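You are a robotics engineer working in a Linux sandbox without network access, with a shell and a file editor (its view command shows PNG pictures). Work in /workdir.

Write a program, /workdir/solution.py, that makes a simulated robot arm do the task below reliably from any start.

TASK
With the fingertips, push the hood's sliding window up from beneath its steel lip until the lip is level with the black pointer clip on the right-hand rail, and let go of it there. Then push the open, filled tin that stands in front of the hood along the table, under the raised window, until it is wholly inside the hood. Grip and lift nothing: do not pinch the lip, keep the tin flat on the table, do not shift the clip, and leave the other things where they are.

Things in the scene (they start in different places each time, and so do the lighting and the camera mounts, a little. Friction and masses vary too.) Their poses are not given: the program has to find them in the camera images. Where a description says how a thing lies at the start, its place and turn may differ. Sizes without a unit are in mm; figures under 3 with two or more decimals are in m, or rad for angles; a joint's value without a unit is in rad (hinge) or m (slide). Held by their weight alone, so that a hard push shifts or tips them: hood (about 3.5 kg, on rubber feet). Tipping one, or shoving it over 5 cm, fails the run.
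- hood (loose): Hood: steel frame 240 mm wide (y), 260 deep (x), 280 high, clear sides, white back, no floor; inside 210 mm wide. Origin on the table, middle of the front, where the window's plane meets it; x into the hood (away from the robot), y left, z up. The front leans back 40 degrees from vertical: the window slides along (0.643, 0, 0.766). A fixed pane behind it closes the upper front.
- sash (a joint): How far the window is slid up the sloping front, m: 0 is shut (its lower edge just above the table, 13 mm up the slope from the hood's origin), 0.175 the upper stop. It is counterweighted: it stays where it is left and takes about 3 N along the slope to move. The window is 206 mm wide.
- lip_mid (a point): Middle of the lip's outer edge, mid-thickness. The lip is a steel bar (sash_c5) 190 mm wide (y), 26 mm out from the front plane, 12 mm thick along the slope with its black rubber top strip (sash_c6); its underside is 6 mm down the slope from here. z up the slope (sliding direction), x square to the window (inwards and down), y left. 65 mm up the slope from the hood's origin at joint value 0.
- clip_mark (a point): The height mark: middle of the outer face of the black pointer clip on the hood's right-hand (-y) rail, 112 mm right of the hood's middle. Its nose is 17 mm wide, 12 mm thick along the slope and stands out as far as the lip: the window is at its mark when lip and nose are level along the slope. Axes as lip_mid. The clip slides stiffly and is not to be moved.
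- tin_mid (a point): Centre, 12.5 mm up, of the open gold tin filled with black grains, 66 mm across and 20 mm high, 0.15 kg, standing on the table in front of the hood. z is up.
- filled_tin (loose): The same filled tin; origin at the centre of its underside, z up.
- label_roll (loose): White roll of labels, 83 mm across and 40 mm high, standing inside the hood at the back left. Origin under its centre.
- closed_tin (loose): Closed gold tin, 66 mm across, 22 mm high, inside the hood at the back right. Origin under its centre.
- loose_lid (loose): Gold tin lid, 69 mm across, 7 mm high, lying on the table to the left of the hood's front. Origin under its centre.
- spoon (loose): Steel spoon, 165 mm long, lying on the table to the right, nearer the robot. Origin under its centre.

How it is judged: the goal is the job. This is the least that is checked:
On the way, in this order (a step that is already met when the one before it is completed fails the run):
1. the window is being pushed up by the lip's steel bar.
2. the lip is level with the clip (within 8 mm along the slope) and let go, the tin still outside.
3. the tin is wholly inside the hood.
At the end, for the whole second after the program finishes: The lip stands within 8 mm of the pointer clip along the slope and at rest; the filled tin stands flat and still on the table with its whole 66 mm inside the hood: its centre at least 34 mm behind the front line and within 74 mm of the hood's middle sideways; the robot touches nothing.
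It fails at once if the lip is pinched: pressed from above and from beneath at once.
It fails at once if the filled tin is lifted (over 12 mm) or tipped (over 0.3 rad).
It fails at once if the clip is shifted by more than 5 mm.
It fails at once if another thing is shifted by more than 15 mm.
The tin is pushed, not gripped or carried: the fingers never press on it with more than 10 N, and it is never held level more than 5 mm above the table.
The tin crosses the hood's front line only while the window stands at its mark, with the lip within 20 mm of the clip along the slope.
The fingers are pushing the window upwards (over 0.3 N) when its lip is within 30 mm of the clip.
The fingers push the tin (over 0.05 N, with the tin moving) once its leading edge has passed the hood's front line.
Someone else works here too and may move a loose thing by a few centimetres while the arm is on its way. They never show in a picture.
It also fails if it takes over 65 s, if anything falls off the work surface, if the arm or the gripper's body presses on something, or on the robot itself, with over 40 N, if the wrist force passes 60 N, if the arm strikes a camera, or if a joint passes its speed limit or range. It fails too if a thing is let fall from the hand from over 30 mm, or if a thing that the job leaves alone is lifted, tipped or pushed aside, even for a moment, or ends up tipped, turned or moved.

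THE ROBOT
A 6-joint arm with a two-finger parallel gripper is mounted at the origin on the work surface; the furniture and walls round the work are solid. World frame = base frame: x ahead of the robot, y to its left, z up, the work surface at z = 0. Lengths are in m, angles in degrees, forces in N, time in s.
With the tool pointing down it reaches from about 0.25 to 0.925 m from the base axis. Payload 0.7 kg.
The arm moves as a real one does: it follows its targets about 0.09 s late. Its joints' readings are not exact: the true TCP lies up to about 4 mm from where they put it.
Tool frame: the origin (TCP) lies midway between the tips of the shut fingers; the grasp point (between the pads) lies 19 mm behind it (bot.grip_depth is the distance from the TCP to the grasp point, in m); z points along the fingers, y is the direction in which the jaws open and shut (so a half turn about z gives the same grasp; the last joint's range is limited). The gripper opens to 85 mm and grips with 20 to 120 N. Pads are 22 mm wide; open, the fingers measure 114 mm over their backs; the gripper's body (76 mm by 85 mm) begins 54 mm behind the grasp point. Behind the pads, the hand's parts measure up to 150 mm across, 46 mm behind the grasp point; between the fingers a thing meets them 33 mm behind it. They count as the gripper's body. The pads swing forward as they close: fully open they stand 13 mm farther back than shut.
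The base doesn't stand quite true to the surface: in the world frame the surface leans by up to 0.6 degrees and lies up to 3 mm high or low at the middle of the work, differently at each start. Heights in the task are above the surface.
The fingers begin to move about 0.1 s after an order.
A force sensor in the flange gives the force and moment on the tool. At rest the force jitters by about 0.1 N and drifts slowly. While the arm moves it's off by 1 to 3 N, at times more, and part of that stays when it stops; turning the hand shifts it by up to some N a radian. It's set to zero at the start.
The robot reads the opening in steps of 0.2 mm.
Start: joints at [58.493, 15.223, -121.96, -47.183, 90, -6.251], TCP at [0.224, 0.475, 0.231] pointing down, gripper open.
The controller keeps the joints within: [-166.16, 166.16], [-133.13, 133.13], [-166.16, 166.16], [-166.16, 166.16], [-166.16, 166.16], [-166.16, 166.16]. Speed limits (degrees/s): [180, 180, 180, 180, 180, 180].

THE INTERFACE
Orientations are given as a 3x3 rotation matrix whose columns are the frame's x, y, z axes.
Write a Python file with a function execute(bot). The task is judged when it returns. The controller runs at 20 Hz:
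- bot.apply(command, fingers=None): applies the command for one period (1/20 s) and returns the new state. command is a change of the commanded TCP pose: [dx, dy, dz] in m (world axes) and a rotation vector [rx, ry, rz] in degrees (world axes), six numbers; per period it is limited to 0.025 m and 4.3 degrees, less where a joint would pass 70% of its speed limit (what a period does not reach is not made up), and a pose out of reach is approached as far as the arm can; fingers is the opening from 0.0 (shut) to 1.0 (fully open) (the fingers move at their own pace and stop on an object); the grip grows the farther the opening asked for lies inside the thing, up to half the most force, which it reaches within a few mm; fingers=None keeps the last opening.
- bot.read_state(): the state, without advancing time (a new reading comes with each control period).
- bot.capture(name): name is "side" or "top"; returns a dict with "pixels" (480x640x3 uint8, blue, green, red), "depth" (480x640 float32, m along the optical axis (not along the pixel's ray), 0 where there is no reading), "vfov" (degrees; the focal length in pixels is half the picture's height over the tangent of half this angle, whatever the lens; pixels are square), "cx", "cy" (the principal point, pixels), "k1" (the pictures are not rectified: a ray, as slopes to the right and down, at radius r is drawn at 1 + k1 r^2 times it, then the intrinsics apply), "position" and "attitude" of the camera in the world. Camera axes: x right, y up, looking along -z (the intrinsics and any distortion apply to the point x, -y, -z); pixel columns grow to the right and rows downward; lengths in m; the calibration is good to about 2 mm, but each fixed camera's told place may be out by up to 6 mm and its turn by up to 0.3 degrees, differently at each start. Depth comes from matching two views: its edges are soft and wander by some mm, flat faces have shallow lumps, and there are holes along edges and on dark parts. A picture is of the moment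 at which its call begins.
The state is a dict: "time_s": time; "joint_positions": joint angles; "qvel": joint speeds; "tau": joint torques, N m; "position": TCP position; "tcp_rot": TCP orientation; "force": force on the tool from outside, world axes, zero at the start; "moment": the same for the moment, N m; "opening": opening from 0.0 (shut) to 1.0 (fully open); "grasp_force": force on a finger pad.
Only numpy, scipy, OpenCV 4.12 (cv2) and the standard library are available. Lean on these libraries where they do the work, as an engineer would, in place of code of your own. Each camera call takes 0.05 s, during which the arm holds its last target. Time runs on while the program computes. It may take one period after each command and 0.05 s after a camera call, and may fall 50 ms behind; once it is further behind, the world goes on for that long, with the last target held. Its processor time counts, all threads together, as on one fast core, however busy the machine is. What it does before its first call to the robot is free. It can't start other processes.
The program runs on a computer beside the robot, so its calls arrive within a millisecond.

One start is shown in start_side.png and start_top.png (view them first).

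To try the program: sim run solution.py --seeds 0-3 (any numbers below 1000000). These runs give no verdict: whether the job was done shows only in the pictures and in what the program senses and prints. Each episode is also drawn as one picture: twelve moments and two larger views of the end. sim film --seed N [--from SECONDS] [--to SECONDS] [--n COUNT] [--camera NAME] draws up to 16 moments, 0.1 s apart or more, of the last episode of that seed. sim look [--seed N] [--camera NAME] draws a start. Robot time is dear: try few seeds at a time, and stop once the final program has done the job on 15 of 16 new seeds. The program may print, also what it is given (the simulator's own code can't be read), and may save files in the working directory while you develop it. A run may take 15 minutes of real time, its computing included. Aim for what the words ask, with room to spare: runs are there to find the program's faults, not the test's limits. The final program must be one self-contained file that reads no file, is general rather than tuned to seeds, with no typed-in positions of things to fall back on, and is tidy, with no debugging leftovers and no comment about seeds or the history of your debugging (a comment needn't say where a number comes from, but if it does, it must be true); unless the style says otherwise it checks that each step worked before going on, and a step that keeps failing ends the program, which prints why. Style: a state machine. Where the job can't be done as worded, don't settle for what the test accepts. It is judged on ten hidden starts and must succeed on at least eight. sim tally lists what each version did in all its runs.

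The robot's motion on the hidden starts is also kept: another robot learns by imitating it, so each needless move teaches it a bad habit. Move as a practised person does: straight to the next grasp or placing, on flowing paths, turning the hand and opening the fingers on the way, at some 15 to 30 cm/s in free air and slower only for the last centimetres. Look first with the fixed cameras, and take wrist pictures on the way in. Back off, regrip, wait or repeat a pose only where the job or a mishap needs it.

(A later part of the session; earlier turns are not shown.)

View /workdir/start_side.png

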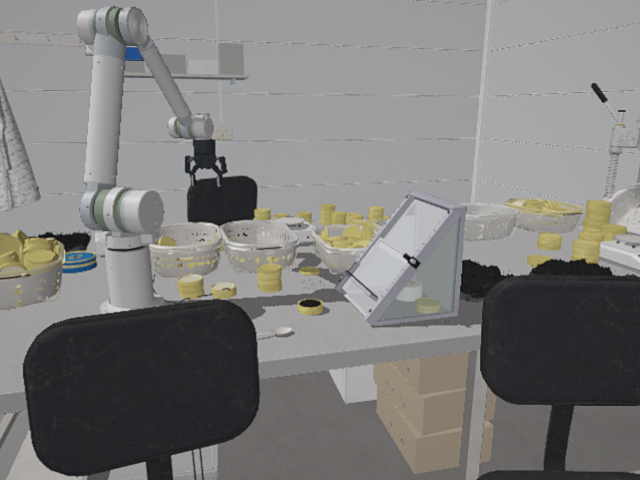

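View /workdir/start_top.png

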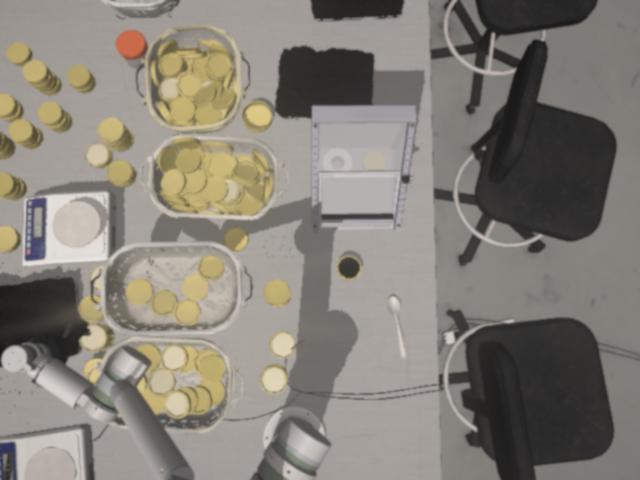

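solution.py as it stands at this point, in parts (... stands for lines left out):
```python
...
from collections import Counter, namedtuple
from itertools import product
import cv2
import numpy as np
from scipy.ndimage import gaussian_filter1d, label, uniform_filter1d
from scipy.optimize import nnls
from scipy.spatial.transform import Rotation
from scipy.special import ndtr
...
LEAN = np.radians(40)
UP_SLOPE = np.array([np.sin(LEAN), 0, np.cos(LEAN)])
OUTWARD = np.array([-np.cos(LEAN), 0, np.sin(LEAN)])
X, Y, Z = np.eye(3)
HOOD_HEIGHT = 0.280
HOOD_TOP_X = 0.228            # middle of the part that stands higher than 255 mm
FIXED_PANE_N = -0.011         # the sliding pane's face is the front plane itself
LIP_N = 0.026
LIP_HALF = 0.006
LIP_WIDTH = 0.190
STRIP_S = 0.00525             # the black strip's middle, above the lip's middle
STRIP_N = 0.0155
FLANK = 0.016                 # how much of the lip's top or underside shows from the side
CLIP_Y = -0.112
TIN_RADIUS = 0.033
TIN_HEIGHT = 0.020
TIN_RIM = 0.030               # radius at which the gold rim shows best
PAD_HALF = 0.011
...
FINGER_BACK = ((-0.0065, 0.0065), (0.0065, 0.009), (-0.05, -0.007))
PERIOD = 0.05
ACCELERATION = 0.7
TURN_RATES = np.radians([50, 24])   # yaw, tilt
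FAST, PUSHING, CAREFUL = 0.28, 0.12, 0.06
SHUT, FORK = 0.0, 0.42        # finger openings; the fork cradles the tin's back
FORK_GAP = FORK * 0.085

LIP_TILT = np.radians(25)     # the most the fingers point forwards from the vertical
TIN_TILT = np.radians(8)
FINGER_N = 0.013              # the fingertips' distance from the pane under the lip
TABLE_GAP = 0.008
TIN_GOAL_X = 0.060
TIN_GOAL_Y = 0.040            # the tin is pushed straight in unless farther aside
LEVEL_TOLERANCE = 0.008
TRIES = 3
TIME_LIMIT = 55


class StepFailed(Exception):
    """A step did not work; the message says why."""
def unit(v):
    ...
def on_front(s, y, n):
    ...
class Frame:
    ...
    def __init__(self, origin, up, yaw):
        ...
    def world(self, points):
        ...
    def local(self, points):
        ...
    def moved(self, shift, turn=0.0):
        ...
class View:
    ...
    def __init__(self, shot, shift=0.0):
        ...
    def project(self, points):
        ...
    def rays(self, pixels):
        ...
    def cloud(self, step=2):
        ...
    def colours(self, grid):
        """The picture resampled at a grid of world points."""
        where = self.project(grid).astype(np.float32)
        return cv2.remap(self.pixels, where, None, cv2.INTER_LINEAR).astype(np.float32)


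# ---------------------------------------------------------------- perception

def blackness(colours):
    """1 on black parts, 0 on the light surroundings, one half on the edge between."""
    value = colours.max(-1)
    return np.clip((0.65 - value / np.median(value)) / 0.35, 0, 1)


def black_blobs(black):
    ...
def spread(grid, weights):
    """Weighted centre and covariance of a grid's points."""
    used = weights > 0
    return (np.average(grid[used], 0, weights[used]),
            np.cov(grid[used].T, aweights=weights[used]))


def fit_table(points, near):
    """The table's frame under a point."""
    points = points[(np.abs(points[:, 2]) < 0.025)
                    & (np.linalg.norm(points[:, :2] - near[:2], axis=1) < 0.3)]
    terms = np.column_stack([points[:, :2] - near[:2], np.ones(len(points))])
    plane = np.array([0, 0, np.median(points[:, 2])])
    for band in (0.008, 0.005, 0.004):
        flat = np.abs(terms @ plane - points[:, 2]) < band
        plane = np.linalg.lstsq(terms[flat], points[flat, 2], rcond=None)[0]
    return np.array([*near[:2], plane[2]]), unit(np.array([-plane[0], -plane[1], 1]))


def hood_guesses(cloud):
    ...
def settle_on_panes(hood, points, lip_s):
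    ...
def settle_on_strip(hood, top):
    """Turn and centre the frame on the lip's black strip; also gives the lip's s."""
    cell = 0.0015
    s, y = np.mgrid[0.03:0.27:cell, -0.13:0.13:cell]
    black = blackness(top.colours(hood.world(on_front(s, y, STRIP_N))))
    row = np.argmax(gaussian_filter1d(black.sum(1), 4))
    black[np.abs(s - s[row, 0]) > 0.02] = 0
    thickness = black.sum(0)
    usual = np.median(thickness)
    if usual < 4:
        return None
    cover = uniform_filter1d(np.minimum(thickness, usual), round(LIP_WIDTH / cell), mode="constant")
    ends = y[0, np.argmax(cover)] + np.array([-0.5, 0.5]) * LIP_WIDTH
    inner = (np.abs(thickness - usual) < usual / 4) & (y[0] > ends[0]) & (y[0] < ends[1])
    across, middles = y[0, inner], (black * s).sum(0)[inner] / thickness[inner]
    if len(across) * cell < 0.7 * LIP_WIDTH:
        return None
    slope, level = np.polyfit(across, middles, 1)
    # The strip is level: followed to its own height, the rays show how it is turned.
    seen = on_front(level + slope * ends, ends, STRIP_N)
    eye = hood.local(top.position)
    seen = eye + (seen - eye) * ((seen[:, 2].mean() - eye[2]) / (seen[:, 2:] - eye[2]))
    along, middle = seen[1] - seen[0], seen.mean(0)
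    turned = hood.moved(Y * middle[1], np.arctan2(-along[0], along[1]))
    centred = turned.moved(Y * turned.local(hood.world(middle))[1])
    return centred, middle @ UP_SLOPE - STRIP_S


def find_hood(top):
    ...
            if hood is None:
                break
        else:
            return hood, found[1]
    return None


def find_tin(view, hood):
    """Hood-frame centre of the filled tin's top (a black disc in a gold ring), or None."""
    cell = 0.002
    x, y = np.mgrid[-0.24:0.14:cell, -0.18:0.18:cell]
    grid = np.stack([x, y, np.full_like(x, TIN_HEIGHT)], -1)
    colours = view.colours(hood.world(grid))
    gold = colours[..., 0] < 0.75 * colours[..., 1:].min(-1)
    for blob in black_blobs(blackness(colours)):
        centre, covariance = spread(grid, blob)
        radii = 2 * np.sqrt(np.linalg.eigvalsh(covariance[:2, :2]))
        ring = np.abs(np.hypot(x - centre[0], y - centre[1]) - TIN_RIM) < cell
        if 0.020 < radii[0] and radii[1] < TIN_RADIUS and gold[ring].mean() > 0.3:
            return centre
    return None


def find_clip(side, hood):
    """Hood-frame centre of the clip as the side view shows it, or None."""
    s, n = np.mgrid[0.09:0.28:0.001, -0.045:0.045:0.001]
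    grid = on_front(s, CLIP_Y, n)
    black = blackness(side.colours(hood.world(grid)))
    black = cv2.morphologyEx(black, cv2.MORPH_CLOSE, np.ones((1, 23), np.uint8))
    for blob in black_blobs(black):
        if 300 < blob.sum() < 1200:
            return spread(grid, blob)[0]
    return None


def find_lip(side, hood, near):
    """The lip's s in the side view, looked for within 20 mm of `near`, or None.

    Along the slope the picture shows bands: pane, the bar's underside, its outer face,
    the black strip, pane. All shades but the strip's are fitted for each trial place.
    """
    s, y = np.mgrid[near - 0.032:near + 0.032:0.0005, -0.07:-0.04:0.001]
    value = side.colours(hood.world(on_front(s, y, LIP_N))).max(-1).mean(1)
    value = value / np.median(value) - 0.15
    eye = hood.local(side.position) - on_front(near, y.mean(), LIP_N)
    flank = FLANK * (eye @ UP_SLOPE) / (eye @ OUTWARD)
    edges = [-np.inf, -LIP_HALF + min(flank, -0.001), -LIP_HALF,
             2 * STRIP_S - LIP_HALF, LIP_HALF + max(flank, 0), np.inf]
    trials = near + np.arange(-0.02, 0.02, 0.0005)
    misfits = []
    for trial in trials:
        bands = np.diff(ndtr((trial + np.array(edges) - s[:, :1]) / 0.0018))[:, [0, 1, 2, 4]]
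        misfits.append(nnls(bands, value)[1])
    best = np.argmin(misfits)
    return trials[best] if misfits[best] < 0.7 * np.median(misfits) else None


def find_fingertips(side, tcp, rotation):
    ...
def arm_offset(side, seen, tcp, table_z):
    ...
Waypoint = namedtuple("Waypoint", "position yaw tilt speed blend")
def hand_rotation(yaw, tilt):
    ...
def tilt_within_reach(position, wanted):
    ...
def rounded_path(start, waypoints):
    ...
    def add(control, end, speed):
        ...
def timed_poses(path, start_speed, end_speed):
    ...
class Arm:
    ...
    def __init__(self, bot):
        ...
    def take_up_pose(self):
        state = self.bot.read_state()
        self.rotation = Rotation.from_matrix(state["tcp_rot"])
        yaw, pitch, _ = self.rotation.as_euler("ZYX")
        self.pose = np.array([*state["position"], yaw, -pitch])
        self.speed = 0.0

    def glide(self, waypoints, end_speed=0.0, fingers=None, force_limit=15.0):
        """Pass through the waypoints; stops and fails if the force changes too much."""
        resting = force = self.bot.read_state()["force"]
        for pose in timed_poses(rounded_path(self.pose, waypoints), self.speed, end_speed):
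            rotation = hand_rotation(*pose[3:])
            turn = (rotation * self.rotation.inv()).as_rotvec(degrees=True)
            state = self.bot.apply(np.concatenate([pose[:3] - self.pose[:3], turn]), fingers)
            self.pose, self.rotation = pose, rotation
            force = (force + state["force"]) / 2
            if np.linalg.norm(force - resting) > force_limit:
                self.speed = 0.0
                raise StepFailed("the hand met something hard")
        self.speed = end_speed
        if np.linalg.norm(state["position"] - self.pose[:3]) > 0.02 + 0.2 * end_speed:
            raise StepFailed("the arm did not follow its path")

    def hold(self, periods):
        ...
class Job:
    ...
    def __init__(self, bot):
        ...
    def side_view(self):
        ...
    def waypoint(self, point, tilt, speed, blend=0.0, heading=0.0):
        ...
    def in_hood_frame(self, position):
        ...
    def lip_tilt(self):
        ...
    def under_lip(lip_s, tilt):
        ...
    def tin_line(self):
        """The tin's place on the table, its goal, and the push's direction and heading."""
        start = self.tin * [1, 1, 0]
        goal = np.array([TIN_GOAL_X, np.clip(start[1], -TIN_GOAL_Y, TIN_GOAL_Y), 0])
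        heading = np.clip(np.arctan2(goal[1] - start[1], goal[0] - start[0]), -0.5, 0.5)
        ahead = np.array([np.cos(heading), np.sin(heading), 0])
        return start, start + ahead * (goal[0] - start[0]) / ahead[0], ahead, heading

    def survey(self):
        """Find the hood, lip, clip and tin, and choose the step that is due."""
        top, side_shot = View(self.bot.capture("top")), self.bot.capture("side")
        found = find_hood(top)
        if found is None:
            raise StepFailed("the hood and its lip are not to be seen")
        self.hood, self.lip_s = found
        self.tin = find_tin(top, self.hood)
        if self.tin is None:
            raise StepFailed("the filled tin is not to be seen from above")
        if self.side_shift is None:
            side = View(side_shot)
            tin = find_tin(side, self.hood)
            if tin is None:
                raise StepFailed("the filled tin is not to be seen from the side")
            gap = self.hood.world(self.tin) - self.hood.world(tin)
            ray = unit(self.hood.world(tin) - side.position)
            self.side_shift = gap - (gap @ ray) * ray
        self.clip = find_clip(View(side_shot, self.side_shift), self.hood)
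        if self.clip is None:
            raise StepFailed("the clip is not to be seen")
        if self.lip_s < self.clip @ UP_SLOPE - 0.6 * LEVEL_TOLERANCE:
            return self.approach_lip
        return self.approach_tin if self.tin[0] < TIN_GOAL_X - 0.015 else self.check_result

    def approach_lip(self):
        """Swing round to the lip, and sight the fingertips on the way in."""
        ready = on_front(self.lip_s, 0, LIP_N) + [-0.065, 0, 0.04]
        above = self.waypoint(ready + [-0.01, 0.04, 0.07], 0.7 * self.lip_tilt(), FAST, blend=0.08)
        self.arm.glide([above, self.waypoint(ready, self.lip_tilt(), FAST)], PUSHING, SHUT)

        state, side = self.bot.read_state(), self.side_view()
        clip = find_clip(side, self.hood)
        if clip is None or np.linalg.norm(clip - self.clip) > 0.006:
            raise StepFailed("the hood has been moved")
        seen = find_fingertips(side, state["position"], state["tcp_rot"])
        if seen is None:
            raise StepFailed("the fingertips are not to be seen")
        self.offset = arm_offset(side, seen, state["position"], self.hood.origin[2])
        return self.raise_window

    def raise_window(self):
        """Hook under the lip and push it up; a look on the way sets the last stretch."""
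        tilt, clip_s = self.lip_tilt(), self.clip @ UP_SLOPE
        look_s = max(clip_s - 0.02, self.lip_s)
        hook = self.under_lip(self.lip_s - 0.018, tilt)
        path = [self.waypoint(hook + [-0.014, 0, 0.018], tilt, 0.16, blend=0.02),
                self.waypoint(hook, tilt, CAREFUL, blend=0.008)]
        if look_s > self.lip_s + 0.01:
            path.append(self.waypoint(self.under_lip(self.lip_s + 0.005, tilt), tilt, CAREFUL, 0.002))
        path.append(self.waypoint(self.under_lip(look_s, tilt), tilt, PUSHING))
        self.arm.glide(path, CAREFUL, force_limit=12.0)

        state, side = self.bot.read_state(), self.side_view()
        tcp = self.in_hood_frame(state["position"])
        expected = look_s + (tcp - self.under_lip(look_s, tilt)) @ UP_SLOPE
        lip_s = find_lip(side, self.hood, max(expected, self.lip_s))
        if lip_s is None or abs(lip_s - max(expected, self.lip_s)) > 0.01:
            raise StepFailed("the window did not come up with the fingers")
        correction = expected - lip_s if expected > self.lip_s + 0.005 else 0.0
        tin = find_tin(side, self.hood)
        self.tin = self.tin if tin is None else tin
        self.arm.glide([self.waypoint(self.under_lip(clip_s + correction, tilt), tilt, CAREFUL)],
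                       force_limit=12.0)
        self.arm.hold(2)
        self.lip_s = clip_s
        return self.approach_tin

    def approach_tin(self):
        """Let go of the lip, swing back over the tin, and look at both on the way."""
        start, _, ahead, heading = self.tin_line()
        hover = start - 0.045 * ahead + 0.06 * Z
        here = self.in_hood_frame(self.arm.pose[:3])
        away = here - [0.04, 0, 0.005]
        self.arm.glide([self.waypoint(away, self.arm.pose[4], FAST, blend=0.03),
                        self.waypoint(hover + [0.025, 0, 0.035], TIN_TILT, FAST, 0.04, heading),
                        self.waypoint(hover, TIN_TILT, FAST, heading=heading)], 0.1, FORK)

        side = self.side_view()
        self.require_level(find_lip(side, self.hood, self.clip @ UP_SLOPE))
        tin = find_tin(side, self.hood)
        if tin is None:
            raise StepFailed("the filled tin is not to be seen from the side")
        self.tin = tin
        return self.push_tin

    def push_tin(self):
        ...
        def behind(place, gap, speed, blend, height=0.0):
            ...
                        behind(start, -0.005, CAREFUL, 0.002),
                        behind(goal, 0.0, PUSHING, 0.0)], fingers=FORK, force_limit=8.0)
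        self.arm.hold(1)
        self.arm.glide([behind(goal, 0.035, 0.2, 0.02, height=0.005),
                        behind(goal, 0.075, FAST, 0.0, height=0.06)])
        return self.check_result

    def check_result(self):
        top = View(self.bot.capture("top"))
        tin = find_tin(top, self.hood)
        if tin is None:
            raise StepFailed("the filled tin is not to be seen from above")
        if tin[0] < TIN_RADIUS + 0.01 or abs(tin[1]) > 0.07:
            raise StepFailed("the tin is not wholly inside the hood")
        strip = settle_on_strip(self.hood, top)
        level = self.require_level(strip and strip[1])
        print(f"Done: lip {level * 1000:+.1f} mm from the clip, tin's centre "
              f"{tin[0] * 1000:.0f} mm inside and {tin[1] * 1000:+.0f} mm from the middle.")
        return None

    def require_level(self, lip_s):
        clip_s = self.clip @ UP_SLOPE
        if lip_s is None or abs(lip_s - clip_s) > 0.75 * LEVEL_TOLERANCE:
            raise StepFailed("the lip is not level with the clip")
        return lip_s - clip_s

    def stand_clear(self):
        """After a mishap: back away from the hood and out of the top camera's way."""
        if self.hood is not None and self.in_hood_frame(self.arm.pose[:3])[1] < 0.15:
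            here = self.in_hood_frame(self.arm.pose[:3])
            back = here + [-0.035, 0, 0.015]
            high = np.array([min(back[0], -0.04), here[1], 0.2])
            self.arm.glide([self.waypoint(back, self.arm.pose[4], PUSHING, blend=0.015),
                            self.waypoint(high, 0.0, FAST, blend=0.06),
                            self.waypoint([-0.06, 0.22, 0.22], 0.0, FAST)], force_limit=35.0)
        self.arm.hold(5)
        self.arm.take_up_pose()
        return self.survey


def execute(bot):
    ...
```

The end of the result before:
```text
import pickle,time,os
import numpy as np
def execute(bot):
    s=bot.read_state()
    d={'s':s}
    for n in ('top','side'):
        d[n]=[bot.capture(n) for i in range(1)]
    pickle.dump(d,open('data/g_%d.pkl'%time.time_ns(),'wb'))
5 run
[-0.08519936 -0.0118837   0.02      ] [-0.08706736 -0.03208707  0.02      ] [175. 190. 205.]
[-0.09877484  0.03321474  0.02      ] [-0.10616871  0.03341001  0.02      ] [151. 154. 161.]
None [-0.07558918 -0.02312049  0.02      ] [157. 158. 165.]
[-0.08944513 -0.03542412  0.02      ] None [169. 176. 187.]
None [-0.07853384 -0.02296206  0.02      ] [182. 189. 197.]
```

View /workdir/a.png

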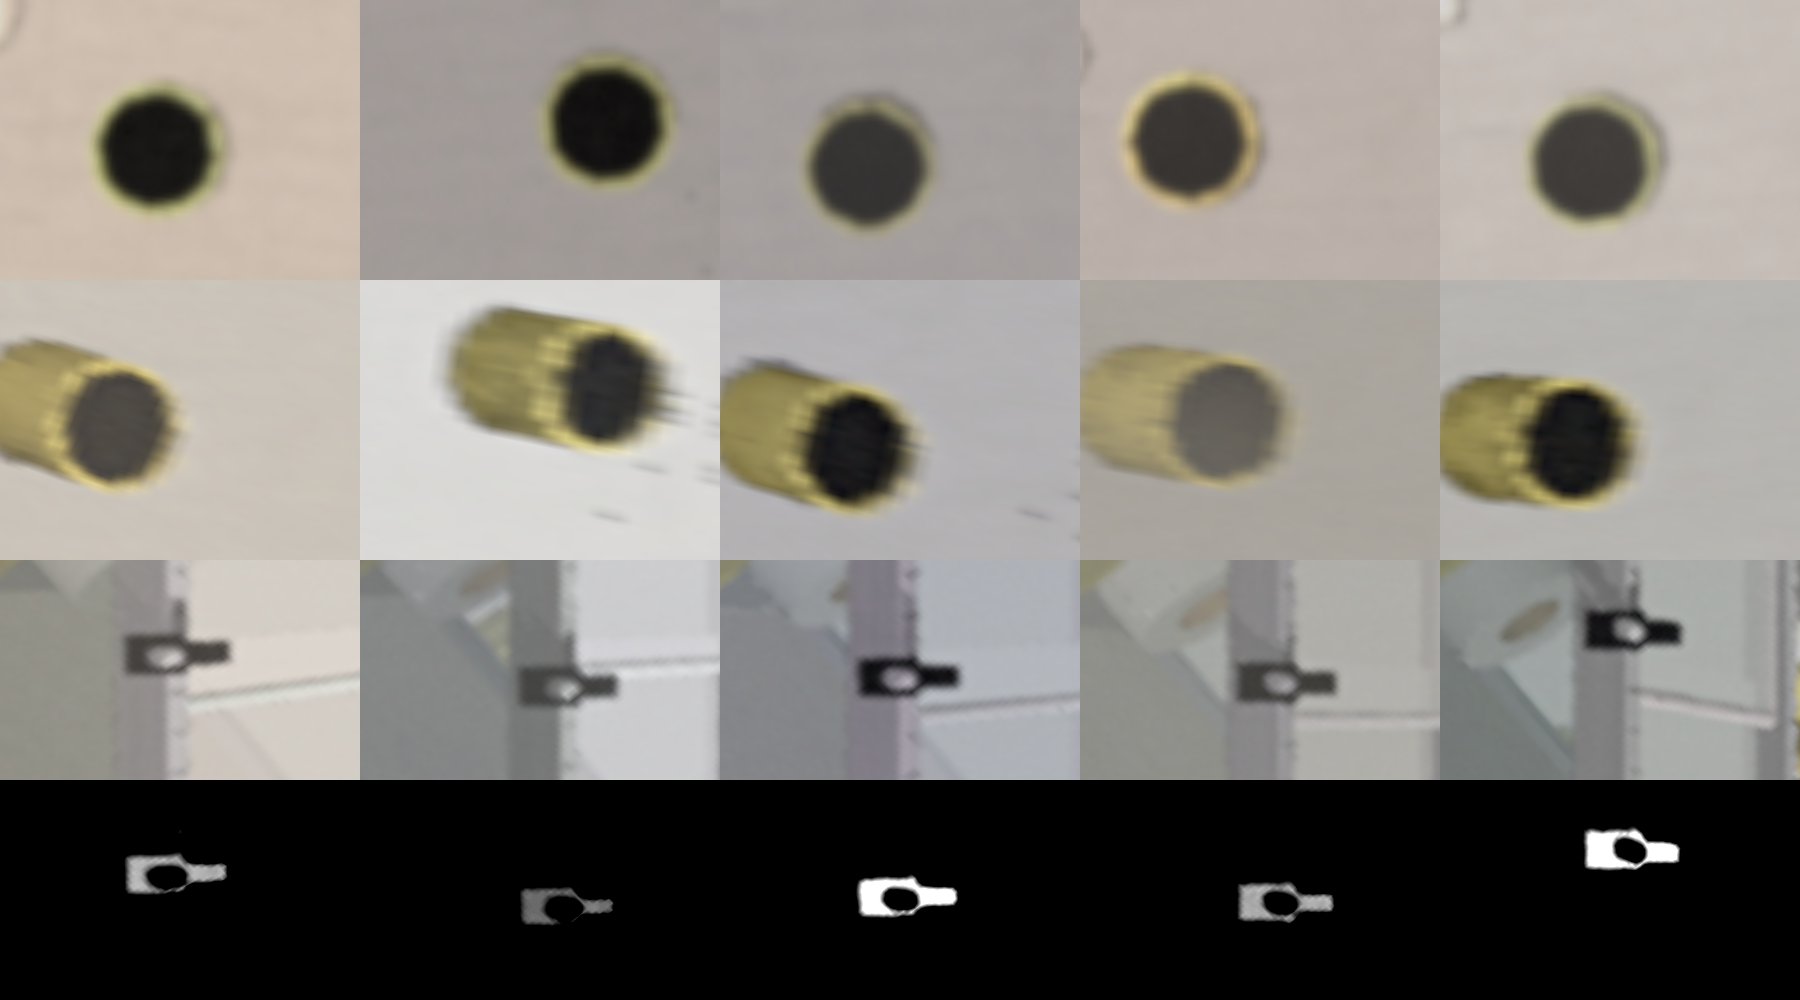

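```bash
cd /workdir; python - <<'E'
s=open('solution.py').read()
def rep(a,b):
    global s
    assert a in s,a
    s=s.replace(a,b)
def between(a,b,t):
    global s
    i=s.index(a);j=s.index(b,i);s=s[:i]+t+s[j:]
between("def blackness","def fit_table",'''def black_band(value, rows):
    """Blackness (0 to 1) of the strongest dark band under `rows` thick, or None.

    Glare can turn black parts grey, so the band is measured against its own shade and
    against what lies above and below it.
    """
    ground = cv2.morphologyEx(value, cv2.MORPH_CLOSE, np.ones((rows, 1), np.uint8))
    contrast = ground - value
    row = np.argmax(gaussian_filter1d(contrast.sum(1), rows / 6))
    shade = np.median(value[row, contrast[row] >= contrast[row].max() / 2])
    if shade > 0.8 * np.median(ground[row]):
        return None
    share = contrast / np.maximum(ground - shade, 0.25 * ground + 1)
    black = np.clip(2 * share - 0.5, 0, 1)
    black[np.abs(np.arange(len(value)) - row) > 0.6 * rows] = 0
    return black


''')
between("    black = blackness(top.colours(hood.world(on_front(s, y, STRIP_N))))","    thickness = black.sum(0)",'''    black = black_band(top.colours(hood.world(on_front(s, y, STRIP_N))).max(-1), 21)
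    if black is None:
        return None
''')
between("def find_tin","def find_lip",'''def find_tin(view, hood):
    """Hood-frame centre of the filled tin's top (a dark disc in a gold rim), or None."""
    cell, half = 0.002, 17
    x, y = np.mgrid[-0.25:0.15:cell, -0.19:0.19:cell]
    grid = np.stack([x, y, np.full_like(x, TIN_HEIGHT)], -1)
    colours = view.colours(hood.world(grid))
    value = colours[..., 1:].mean(-1)
    yellow = value - colours[..., 0]
    radius = np.hypot(*np.mgrid[-half:half + 1, -half:half + 1]) * cell
    template = ndtr((radius - GRAINS_RADIUS) / cell).astype(np.float32)
    rim, grains = np.abs(radius - TIN_RIM) < cell, radius < GRAINS_RADIUS - 2 * cell
    match = cv2.matchTemplate(value, template, cv2.TM_CCOEFF_NORMED)
    peaks = np.argwhere((match > 0.7) & (match == cv2.dilate(match, np.ones((9, 9), np.uint8))))
    for row, col in sorted(peaks[:200], key=lambda peak: -match[tuple(peak)]):
        patch = np.s_[row:row + 2 * half + 1, col:col + 2 * half + 1]
        golden = yellow[patch][rim].mean() > yellow[patch][grains].mean() + 6
        if golden and value[patch][grains].mean() < 0.85 * value[patch][rim].mean():
            centres = grid[half:-half, half:-half]
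            near = np.linalg.norm(centres - centres[row, col], axis=-1) < 0.01
            return np.average(centres[near], 0, np.maximum(match[near] - match[row, col] + 0.08, 0))
    return None


def find_clip(side, hood):
    """Hood-frame centre of the clip as the side view shows it, or None."""
    s, n = np.mgrid[0.10:0.28:0.001, -0.04:0.04:0.001]
    grid = on_front(s, CLIP_Y, n)
    value = side.colours(hood.world(grid)).max(-1)
    value = cv2.morphologyEx(value, cv2.MORPH_OPEN, np.ones((1, 23), np.uint8))  # hides its knob
    black = black_band(value, 29)
    if black is None:
        return None
    black = cv2.morphologyEx(black, cv2.MORPH_OPEN, np.ones((7, 15), np.uint8))
    if not 400 < black.sum() < 1300:
        return None
    return np.average(grid.reshape(-1, 3), 0, black.ravel())


''')
rep("TIN_RIM = ","GRAINS_RADIUS = 0.0265\nTIN_RIM = ")
rep("value = value / np.median(value) - 0.15","value = value / np.median(value)")
rep("        misfits.append(nnls(bands, value)[1])\n","        misfits.append(min(nnls(bands, value - shade)[1] for shade in (0.15, 0.4)))\n")
rep("All shades but the strip's are fitted for each trial place.","The strip is black or, with glare, dark grey; the other shades\n    are fitted for each trial place.")
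open('solution.py','w').write(s)
E
cat > t6.py <<'E'
from solution import *
import pickle,glob,time
L=[]
for f in sorted(glob.glob('data/g_*')):
    d=pickle.load(open(f,'rb'));L.append((d['top'][0],d['side'][0],[]))
for f in sorted(glob.glob('data/r_*'))[2:]:
    d=pickle.load(open(f,'rb'));L.append((d['shots'][0][2],d['shots'][1][2],d['shots'][2:]))
ims=[]
for tp,sd,rest in L:
    t=time.process_time();top=View(tp);side=View(sd);hood,ls=find_hood(top);tin=find_tin(top,hood);ts=find_tin(side,hood)
    a,b=hood.world(tin),hood.world(ts);r=unit(b-side.position);sh=(a-b)-r*((a-b)@r);side=View(sd,sh);cl=find_clip(side,hood);t=time.process_time()-t
    f=lambda v:None if v is None else np.round(np.asarray(v)*1e3,1)
    o=[f(hood.origin),'lip',f(ls),f(find_lip(side,hood,ls)),'tin',f(tin[:2]),'clip',f(cl@UP_SLOPE),f(cl@OUTWARD),round(t,2)]
    if len(rest) in(4,5) and rest[0][0]=='side':
        v=[View(c,sh if n=='side' else 0) for n,_,c in rest]
        o+=['|',f(find_clip(v[0],hood)-cl)[::2],f(find_lip(v[2],hood,cl@UP_SLOPE)-cl@UP_SLOPE),f(settle_on_strip(hood,v[3])[1]-cl@UP_SLOPE),f(find_tin(v[1],hood)-tin)[:2],f(find_tin(v[2],hood)-tin)[:2],f(find_tin(v[3],hood))[:2]]
    print(*o)
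    s,n=np.mgrid[.02:-.02:-.0004,.04:-.04:-.0004]
    im=side.colours(hood.world(on_front(s+cl@UP_SLOPE,CLIP_Y,n))).astype('u1');im[:,22]=(0,0,255);im[50,::4]=(0,0,255);ims.append(im)
ims+=[ims[0]*0]*(-len(ims)%7)
cv2.imwrite('a.png',np.vstack([np.hstack(ims[i:i+7]) for i in range(0,len(ims),7)]))
E
rm a.png; python t6.py
```

View /workdir/a.png

```text
[ 508.8 -134.7   11.8] lip 65.2 65.7 tin [-70.3  45.9] clip 202.2 6.0 0.04
[ 472.4 -180.6    6.1] lip 78.3 79.3 tin [-79.8  -8.8] clip 206.6 7.9 0.03
[ 565.  -134.4    1.9] lip 65.5 65.0 tin [-83.5 -34.5] clip 188.4 9.6 0.03
[536.  -97.7  -1. ] lip 78.2 79.7 tin [-80.1  41.8] clip 205.7 8.2 0.03
[ 557.7 -122.6   -4.9] lip 64.4 64.9 tin [-96.9 -12.1] clip 182.9 7.1 0.03
[ 560.6 -126.3   -1.4] lip 65.9 66.9 tin [-84.2 -45.2] clip 190.3 7.5 0.03
[ 471.7 -181.3    3.8] lip 84.4 85.4 tin [-85.2 -11.8] clip 189.4 7.7 0.03
[ 561.1 -101.2    1.7] lip 70.1 70.1 tin [-98.9  31.6] clip 207.1 7.7 0.03
[ 534.  -143.9    8.5] lip 89.8 88.8 tin [-76.4 -16.3] clip 198.0 8.3 0.03
[ 486.1 -132.5   -1.9] lip 86.0 86.5 tin [-89.4 -35.2] clip 198.2 5.6 0.03
[ 480.  -165.5   -4.3] lip 76.0 76.5 tin [-78.6 -14.9] clip 176.9 9.4 0.03
[ 565.  -134.4    1.9] lip 65.5 65.0 tin [-83.5 -34.5] clip 188.5 9.7 0.03 | [ 0.1 -0. ] 1.5 1.5 [0.3 0.8] [-1.8 -1.1] [ 57.  -46.2]
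[ 508.8 -134.7   11.8] lip 65.2 65.7 tin [-70.3  45.9] clip 202.3 5.9 0.03 | [-0.2  0.1] 1.0 -0.5 [-0.1 -0.1] [-1.4 -0.8] [55.9 35.5]
[536.  -97.7  -1. ] lip 78.2 79.7 tin [-80.1  41.8] clip 205.7 8.2 0.03 | [-0.  0.] 1.0 -1.0 [0.1 1.1] [-0.  -0.1] [60.8 35.5]
[ 472.4 -180.6    6.1] lip 78.3 79.3 tin [-79.8  -8.8] clip 206.6 7.9 0.03 | [-0. -0.] 1.5 -0.1 [ 0.  -0.1] [-0.  -0.1] [ 56.8 -13.3]
[ 560.6 -126.3   -1.4] lip 65.9 66.9 tin [-84.2 -45.2] clip 190.2 7.6 0.03 | [-0.1  0. ] 1.5 -0.6 [0.1 0. ] [-1.5 -0. ] [ 59.2 -49.1]
[ 557.7 -122.6   -4.9] lip 64.4 64.9 tin [-96.9 -12.1] clip 182.9 7.0 0.03 | [-0.1  0. ] 0.5 -0.1 [0.1 1.5] [-0.5 -0.4] [ 60.  -16.9]
[ 486.1 -132.5   -1.9] lip 86.0 86.5 tin [-89.4 -35.2] clip 198.2 5.6 0.03
[ 573.9 -119.3    1.2] lip 82.4 82.9 tin [-95.   25.5] clip 181.2 7.8 0.03 | [ 0.1 -0. ] 1.5 0.8 [0.4 1.1] [-0.8  0.1] [61.1 26. ]
[570.3 -94.4  -1.6] lip 67.0 66.0 tin [-78.9 -50.1] clip 211.4 5.8 0.03 | [-0.1  0. ] 1.5 2.1 [0.2 0.9] [-1.4  0. ] [ 60.8 -43.3]
[ 512.  -100.2   -8.7] lip 68.5 68.5 tin [-95.5 -37.5] clip 211.7 8.1 0.03 | [-0. -0.] 2.0 2.7 [ 0.1 -0. ] [0. 0.] [ 57.4 -48.1]
[ 480.  -165.5   -4.3] lip 76.0 76.5 tin [-78.6 -14.9] clip 176.9 9.4 0.03
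[ 508.5 -115.     8.7] lip 79.1 80.6 tin [-74.   21.1] clip 197.7 6.9 0.03 | [-0.1  0.1] 1.5 -2.1 [-1.3  1.4] [-0.2  0.6] [57.3 24.8]
[ 517.1 -103.4    8.9] lip 81.1 80.6 tin [-92.9  47.2] clip 204.8 9.0 0.03 | [-0.1  0. ] 2.0 1.4 [-0.2 -0.4] [-0.8 -0.4] [56.5 35.2]
[ 503.4 -126.    -3.7] lip 62.1 63.1 tin [-88.6  14.1] clip 185.8 9.1 0.03 | [-0. -0.] 0.5 -0.3 [-0.5 -2.2] [-0.1 -0. ] [58.9 11.9]
```

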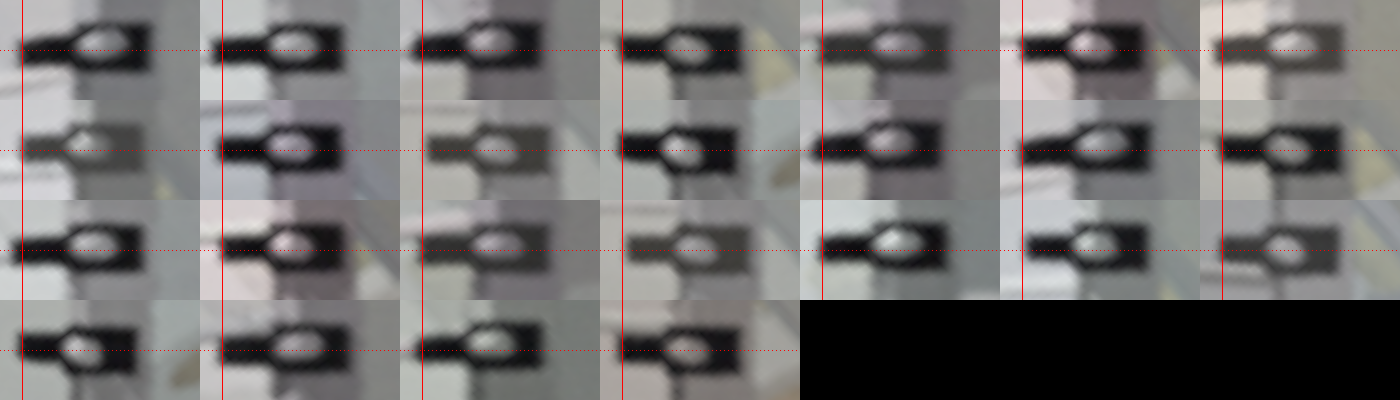

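```bash
cd /workdir; cat > t7.py <<'E'
from solution import *
import pickle,glob
L=[]
for f in sorted(glob.glob('data/g_*'))[6:]:
    d=pickle.load(open(f,'rb'));L.append((d['top'][0],None))
for f in sorted(glob.glob('data/r_*'))[2:]:
    d=pickle.load(open(f,'rb'))
    if len(d['log'])>100:L.append((d['shots'][0][2],[c for n,_,c in d['shots'] if n=='top'][-1]));log=d['log']
ims=[]
for a,b in L:
    top=View(a);hood,ls=find_hood(top);tin=find_tin(top,hood)
    x,y=np.mgrid[.12:-.3:-.002,.28:-.28:-.002];g=hood.world(np.stack([x,y,0*x+.005],-1))
    im=top.colours(g)
    if b is not None:im=(im+View(b).colours(g))/2
    im=im.astype('u1');px=lambda p:(int((.28-p[1])/.002),int((.12-p[0])/.002))
    cv2.rectangle(im,px(tin+[-.066,.028,0]),px(tin+[-.03,-.028,0]),(0,0,255));ims.append(im)
    P=hood.local(top.cloud(1).reshape(-1,3));c=top.pixels.reshape(-1,3).mean(1);k=(P[:,0]<-.06)&(P[:,0]>-.28)&(P[:,1]<-.07)&(P[:,1]>-.22)&(abs(P[:,2])<.015)
    k2=k&(c>np.median(c[k])*1.12);print(k2.sum(),(np.percentile(P[k2,2],[50,90])*1e3).round(1) if k2.any() else '')
ims+=[ims[0]*0]*(-len(ims)%6)
cv2.imwrite('a.png',np.vstack([np.hstack(ims[i:i+6]) for i in range(0,len(ims),6)]))
t=np.array([x['time_s'] for x in log]);p=np.array([x['position'] for x in log]);v=np.linalg.norm(np.diff(p,axis=0),axis=1)/np.diff(t)
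print((v*100).round().astype(int).tolist())
E
python t7.py
```

View /workdir/a.png

```text
80 [ 6.4 10.3]
0 
81 [2.  6.9]
187 [4.  7.5]
26 [3.9 7.6]
82 [1.4 5.9]
228 [2.2 6.6]
192 [ 4.5 10.2]
192 [2.8 8.5]
18 [2.7 5. ]
39 [ 8.4 11. ]
108 [3.2 6.8]
152 [4.6 8.8]
154 [ 6.5 10.8]
113 [ 6.5 10.8]
97 [3.5 7.9]
204 [4.1 8.4]
[0, 1, 6, 10, 14, 18, 21, 24, 27, 28, 28, 28, 28, 28, 28, 28, 28, 28, 28, 28, 28, 28, 28, 28, 28, 28, 28, 28, 28, 28, 28, 28, 28, 28, 28, 28, 28, 27, 27, 28, 28, 28, 28, 28, 27, 25, 22, 21, 21, 21, 23, 25, 25, 22, 14, 7, 11, 15, 16, 16, 16, 14, 11, 8, 7, 6, 7, 7, 7, 7, 7, 6, 6, 6, 4, 3, 6, 7, 8, 6, 6, 7, 8, 11, 12, 13, 12, 12, 12, 12, 12, 12, 12, 12, 12, 12, 12, 9, 3, 3, 5, 6, 7, 6, 5, 2, 0, 0, 1, 5, 10, 14, 18, 21, 25, 26, 26, 25, 25, 26, 26, 26, 26, 26, 24, 21, 17, 16, 18, 19, 18, 12, 7, 10, 12, 12, 11, 10, 10, 10, 10, 8, 6, 6, 6, 6, 6, 6, 6, 6, 8, 9, 11, 12, 12, 12, 12, 12, 12, 12, 12, 12, 12, 12, 12, 12, 12, 12, 12, 12, 12, 12, 12, 11, 8, 5, 2, 1, 1, 5, 11, 14, 16, 17, 16, 17, 20, 21, 20, 16, 12, 8]
```

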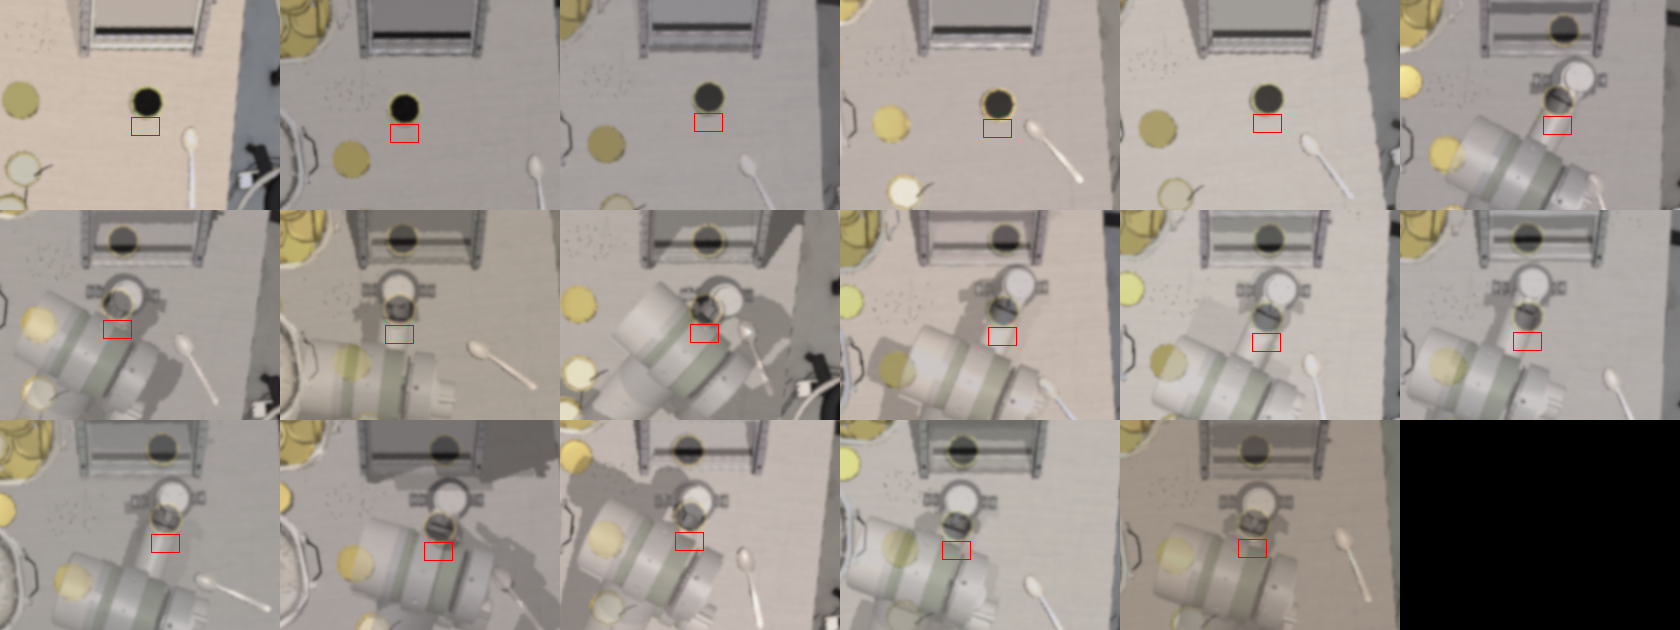

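```bash
cd /workdir; cat > t8.py <<'E'
from solution import *
import pickle,glob
for f in sorted(glob.glob('data/r_*'))[2:]:
    d=pickle.load(open(f,'rb'));top=View(d['shots'][0][2]);hood,ls=find_hood(top);tin=hood.world(find_tin(top,hood))
    P=top.cloud(1).reshape(-1,3);h=hood.local(P)[:,2];k=(np.hypot(P[:,0]-.375,P[:,1]-.045)<.06)&(h>.045)&(h<.1)
    print('stack',P[k,:2].mean(0).round(3),np.median(h[k]).round(3),'tin',tin[:2].round(3),(P[k,:2].mean(0)-tin[:2]).round(3))
d=pickle.load(open(sorted(glob.glob('data/p_*'))[0],'rb'))
E
python t8.py; sim film --seed 1 --from 7 --to 8.6 --n 4 --camera top
```

```text
stack [0.369 0.046] 0.06 tin [ 0.482 -0.171] [-0.113  0.217]
stack [0.374 0.051] 0.062 tin [ 0.433 -0.098] [-0.059  0.149]
stack [0.367 0.057] 0.061 tin [ 0.461 -0.047] [-0.094  0.104]
stack [0.374 0.051] 0.061 tin [ 0.394 -0.198] [-0.02   0.249]
stack [0.369 0.051] 0.063 tin [ 0.474 -0.166] [-0.104  0.217]
stack [0.365 0.053] 0.062 tin [ 0.461 -0.138] [-0.096  0.19 ]
stack [0.371 0.053] 0.061 tin [ 0.394 -0.161] [-0.023  0.214]
stack [0.367 0.054] 0.06 tin [ 0.478 -0.098] [-0.11   0.152]
stack [0.376 0.054] 0.062 tin [ 0.488 -0.139] [-0.112  0.193]
stack [0.361 0.053] 0.061 tin [ 0.412 -0.124] [-0.051  0.177]
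stack [0.369 0.053] 0.061 tin [ 0.4  -0.17] [-0.031  0.222]
stack [0.366 0.056] 0.061 tin [ 0.433 -0.102] [-0.066  0.159]
stack [0.367 0.045] 0.062 tin [ 0.421 -0.063] [-0.054  0.107]
stack [0.366 0.054] 0.061 tin [ 0.416 -0.105] [-0.05   0.159]
picture: /workdir/pics/part_0_1.png
```

```bash
cd /workdir; python - <<'E'
s=open('solution.py').read()
def rep(a,b):
    global s
    assert a in s,a
    s=s.replace(a,b)
def between(a,b,t):
    global s
    i=s.index(a);j=s.index(b,i);s=s[:i]+t+s[j:]
rep("force_limit=15.0","force_limit=20.0")
rep("self.lip_s - 0.018, tilt","self.lip_s - 0.014, tilt")
between("        lip_s = find_lip(side, self.hood, max(expected","        tin = find_tin(side, self.hood)\n        self.tin = self.tin if",'''        lip_s = find_lip(side, self.hood, expected) if expected > self.lip_s else None
        # Without a credible sighting the geometry stands; the next state checks the result.
        correction = expected - lip_s if lip_s and abs(expected - lip_s) < 0.008 else 0.0
''')
rep('''        self.arm.hold(2)
        self.lip_s = clip_s
''','''        self.arm.hold(2)
''')
rep('''        self.require_level(find_lip(side, self.hood, self.clip @ UP_SLOPE))
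''','''        if not self.is_level(find_lip(side, self.hood, self.clip @ UP_SLOPE)):
            self.confirm_level(View(self.bot.capture("top")))
''')
between("    def check_result","    def stand_clear",'''    def check_result(self):
        """See from above that the lip is at its mark and the tin inside."""
        top = View(self.bot.capture("top"))
        hood, error = self.confirm_level(top)
        tin = find_tin(top, hood)
        if tin is None:
            raise StepFailed("the filled tin is not to be seen from above")
        if not is_inside(tin):
            raise StepFailed("the tin is not wholly inside the hood")
        print(f"Done: lip {error * 1000:+.1f} mm from the clip, tin's centre "
              f"{tin[0] * 1000:.0f} mm inside and {tin[1] * 1000:+.0f} mm from the middle.")
        return None

''')
rep('''    def survey(self):''','''    def is_level(self, lip_s):
        return lip_s is not None and abs(lip_s - self.clip @ UP_SLOPE) < LEVEL_TOLERANCE

    def confirm_level(self, top):
        """Fail unless the top view shows the lip level; gives the hood's frame and the error."""
        hood, lip_s = settle_on_strip(self.hood, top) or (None, None)
        if not self.is_level(lip_s):
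            raise StepFailed("the lip is not seen level with the clip")
        return hood, lip_s - self.clip @ UP_SLOPE

    def survey(self):''')
rep("LEVEL_TOLERANCE = 0.008","LEVEL_TOLERANCE = 0.006")
between("        if self.lip_s < self.clip @ UP_SLOPE - 0.6","    def approach_lip",'''        error = self.lip_s - self.clip @ UP_SLOPE
        if error > LEVEL_TOLERANCE:
            raise StepFailed("the lip stands above the clip")
        if error < -LEVEL_TOLERANCE / 2:
            return self.approach_lip
        return self.check_result if is_inside(self.tin) else self.approach_tin

''')
rep('''def find_clip(''','''def is_inside(tin):
    return tin[0] > TIN_RADIUS + 0.01 and abs(tin[1]) < 0.068


def find_clip(''')
open('solution.py','w').write(s)
E
cat solution.py devtail.py > dev.py
cat solution.py > inj.py; cat >> inj.py <<'E'


# fault injection: wrong beliefs, once each
def once(name,before=None,after=None):
    f=getattr(Job,name);done=[]
    def g(self):
        first=not done;done.append(1)
        if first and before:before(self)
        try:return f(self)
        finally:
            if first and after:after(self)
    g.__name__=name;setattr(Job,name,g)
def hood_moved(j):
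    d=np.array([.02,.025,0]);j.hood=j.hood.moved(d)
def low(j):j.clip=j.clip-.014*UP_SLOPE
def back(j):j.clip=j.clip+.014*UP_SLOPE
def tin_moved(j):j.tin=j.tin+[.025,-.025,0]
def short(j):globals()['TIN_GOAL_X']=.02
def full(j):globals()['TIN_GOAL_X']=.06
once('approach_lip',hood_moved);once('raise_window',low,back);once('push_tin',short,full)
_f=Job.approach_tin
def approach_tin(j):
    if j.tin[0]<-.05:tin_moved(j)
    return _f(j)
Job.approach_tin=approach_tin
E
cat devtail.py >> inj.py; sim run dev.py --seeds 6,7,8,10,15 | grep -v drawn; sim run inj.py --seeds 2,15
```

```text
seed 6: ran (11.2 s)
  peaks (forces smoothed over 0.04 s; joint_speed as a share of its limit): {'wrist_N': 4.0, 'joint_speed': 0.44}
  printed:
    Done: lip +1.7 mm from the clip, tin's centre 60 mm inside and -19 mm from the middle.
    0.1 hood [ 534. -144.    9.] -2.0 lip 89.8 | 0.1 tin [-76.4 -16.3] | 0.1 tin [-75.4 -23. ] | 0.1 clip 198.0 8.3 | 3.0 clip 198.0 8.3 | offset [-1.2  2.6 -6.1] | 5.0 lip 168.8 (exp 168.8) | 5.0 tin [-76.2 -15.2] | 6.8 lip 199.0 (exp 198.0) | 6.8 tin [-76.6 -16.3] | 9.8 tin [ 59.8 -19.4]
    qmin [ -30.    6. -150. -121.   90.  -28.] qmax [  58.   54. -122.  -47.  100.   -6.]
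seed 7: ran (11.5 s)
  peaks (forces smoothed over 0.04 s; joint_speed as a share of its limit): {'wrist_N': 4.0, 'joint_speed': 0.46}
  printed:
    Done: lip -0.2 mm from the clip, tin's centre 59 mm inside and +29 mm from the middle.
    0.1 hood [ 561. -101.    2.] -4.6 lip 70.1 | 0.1 tin [-98.9  31.6] | 0.1 tin [-106.    32.3] | 0.1 clip 207.1 7.7 | 2.9 clip 207.2 7.7 | offset [-3.8  2.3 -0.4] | 5.1 lip 179.1 (exp 177.6) | 5.1 tin [-99.6  30.5] | 7.0 lip 207.6 (exp 207.1) | 7.0 tin [-100.2   31.5] | 10.2 tin [59.4 29.4]
    qmin [ -19.    9. -154. -128.   90.  -13.] qmax [  58.   57. -118.  -47.   96.   -6.]
seed 8: ran (11.3 s)
  peaks (forces smoothed over 0.04 s; joint_speed as a share of its limit): {'wrist_N': 4.52, 'joint_speed': 0.34}
  printed:
    Done: lip -0.3 mm from the clip, tin's centre 56 mm inside and -17 mm from the middle.
    0.1 hood [ 472. -181.    4.] 4.8 lip 84.4 | 0.1 tin [-85.2 -11.8] | 0.1 tin [-86.8 -31.6] | 0.1 clip 189.4 7.7 | 3.0 clip 189.4 7.7 | offset [-0.9  0.8 -3.3] | 5.0 lip 160.8 (exp 160.8) | 5.0 tin [-85.1 -10.5] | 6.8 lip 191.4 (exp 189.4) | 6.8 tin [-87.3 -12.4] | 9.9 tin [ 56.4 -16.8]
    qmin [ -41.    2. -154. -124.   90.  -46.] qmax [  58.   56. -122.  -47.  104.   -6.]
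seed 10: ran (11.25 s)
  peaks (forces smoothed over 0.04 s; joint_speed as a share of its limit): {'wrist_N': 4.34, 'joint_speed': 0.34}
  printed:
    Done: lip +1.0 mm from the clip, tin's centre 58 mm inside and -32 mm from the middle.
    0.1 hood [ 486. -133.   -2.] -4.4 lip 86.0 | 0.1 tin [-89.4 -35.2] | 0.1 tin [-90.6 -17.2] | 0.1 clip 198.2 5.6 | 2.9 clip 198.2 5.6 | offset [-2.8  1.9  3.2] | 4.9 lip 168.7 (exp 169.2) | 4.9 tin [-88.9 -35.5] | 6.8 lip 198.7 (exp 198.2) | 6.8 tin [-90.8 -34.8] | 9.9 tin [ 57.7 -32.1]
    qmin [ -33.    5. -155. -129.   89.  -28.] qmax [  58.   55. -122.  -47.   98.   -5.]
seed 15: ran (11.05 s)
  peaks (forces smoothed over 0.04 s; joint_speed as a share of its limit): {'wrist_N': 4.38, 'joint_speed': 0.34}
  printed:
    Done: lip +2.4 mm from the clip, tin's centre 57 mm inside and -20 mm from the middle.
    0.1 hood [ 480. -165.   -4.] -7.8 lip 76.0 | 0.1 tin [-78.6 -14.9] | 0.1 tin [-78.6 -22.7] | 0.1 clip 176.9 9.4 | 3.0 clip 176.9 9.5 | offset [-1.  -4.3 -0.7] | 4.9 lip 147.6 (exp 148.1) | 4.9 tin [-78.6 -14.7] | 6.7 lip 178.9 (exp 176.9) | 6.7 tin [-79.1 -14.9] | 9.7 tin [ 57.5 -19.9]
    qmin [ -34.    5. -155. -130.   90.  -27.] qmax [  58.   58. -122.  -47.   98.   -5.]
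5 run
seed 2: ran (27.75 s)
  peaks (forces smoothed over 0.04 s; joint_speed as a share of its limit): {'wrist_N': 4.24, 'joint_speed': 0.56}
  printed:
    Trying again after approach_lip: the hood has been moved.
    Trying again after approach_tin: the lip is not seen level with the clip.
    Trying again after check_result: the tin is not wholly inside the hood.
    Done: lip -0.8 mm from the clip, tin's centre 59 mm inside and -9 mm from the middle.
    0.1 hood [ 472. -181.    6.] 6.4 lip 78.3 | 0.1 tin [-79.8  -8.8] | 0.1 tin [-86.6 -17.1] | 0.1 clip 206.6 7.9 | 3.0 clip 196.2 6.3 | 5.2 hood [ 473. -181.    6.] 6.4 lip 78.0 | 5.2 tin [-80.5  -6.7] | 5.2 clip 206.6 7.9 | 6.5 clip 206.5 8.0 | offset [-5.3 -0.5 -8. ] | 8.6 lip 164.7 (exp 163.7) | 8.6 tin [-80.   -8.1] | 10.3 lip 194.1 (exp 206.6) | 12.8 hood [ 471. -180.    6.] 6.5 lip 193.9 | 12.8 tin [-80.8  -8.2] | 12.8 clip 206.8 6.4 | 14.2 clip 206.9 6.3 | offset [-5.2 -0.5 -9. ] | 15.3 tin [-78.6  -8.6] | 17.1 lip 207.3 (exp 206.8) | 17.1 tin [-78.6  -8.8] | 19.9 tin [18.6 -8.9] | 22.2 hood [ 472. -180.    6.] 6.5 lip 205.7 | 22.2 tin [17.8 -9. ] | 22.2 clip 206.4 8.5 | 24.2 lip 207.4 (exp 206.4) | 24.2 tin [17.8 -8.7] | 26.4 tin [58.7 -8.6]
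    qmin [ -45.   -0. -154. -124.   88.  -51.] qmax [  58.   57. -122.  -43.  105.   -6.]
seed 15: ran (27.65 s)
  peaks (forces smoothed over 0.04 s; joint_speed as a share of its limit): {'wrist_N': 4.5, 'joint_speed': 0.53}
  printed:
    Trying again after approach_lip: the hood has been moved.
    Trying again after approach_tin: the lip is not seen level with the clip.
    Trying again after check_result: the tin is not wholly inside the hood.
    Done: lip -0.1 mm from the clip, tin's centre 59 mm inside and -21 mm from the middle.
    0.1 hood [ 480. -165.   -4.] -7.8 lip 76.0 | 0.1 tin [-78.6 -14.9] | 0.1 tin [-78.6 -22.7] | 0.1 clip 176.9 9.4 | 3.0 clip 161.2 12.2 | 5.2 hood [ 477. -164.   -5.] -7.8 lip 79.1 | 5.2 tin [-76.  -15.5] | 5.2 clip 178.9 8.6 | 6.6 clip 179.0 8.7 | offset [-1.1 -4.2 -0.2] | 8.4 lip 134.8 (exp 135.3) | 8.4 tin [-76.  -15.1] | 10.2 lip 166.9 (exp 178.9) | 12.7 hood [ 479. -166.   -5.] -7.7 lip 166.0 | 12.7 tin [-77.2 -14.1] | 12.7 clip 177.7 10.8 | 14.1 clip 177.7 10.7 | offset [-0.7 -4.7 -1.7] | 15.2 tin [-77.3 -13. ] | 16.9 lip 178.7 (exp 177.7) | 16.9 tin [-79.  -13.7] | 19.8 tin [ 17.9 -16.9] | 22.1 hood [ 478. -165.   -5.] -7.8 lip 180.1 | 22.1 tin [ 19.  -17.3] | 22.1 clip 180.1 10.9 | 24.1 lip 179.1 (exp 180.1) | 24.1 tin [ 19.1 -17.4] | 26.3 tin [ 58.9 -21.2]
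    qmin [ -38.    6. -154. -130.   90.  -31.] qmax [  58.   58. -122.  -47.   98.   11.]
seed 2 drawn, picture: /workdir/pics/film_43_2.png
seed 15 drawn, picture: /workdir/pics/film_43_15.png
2 run
```

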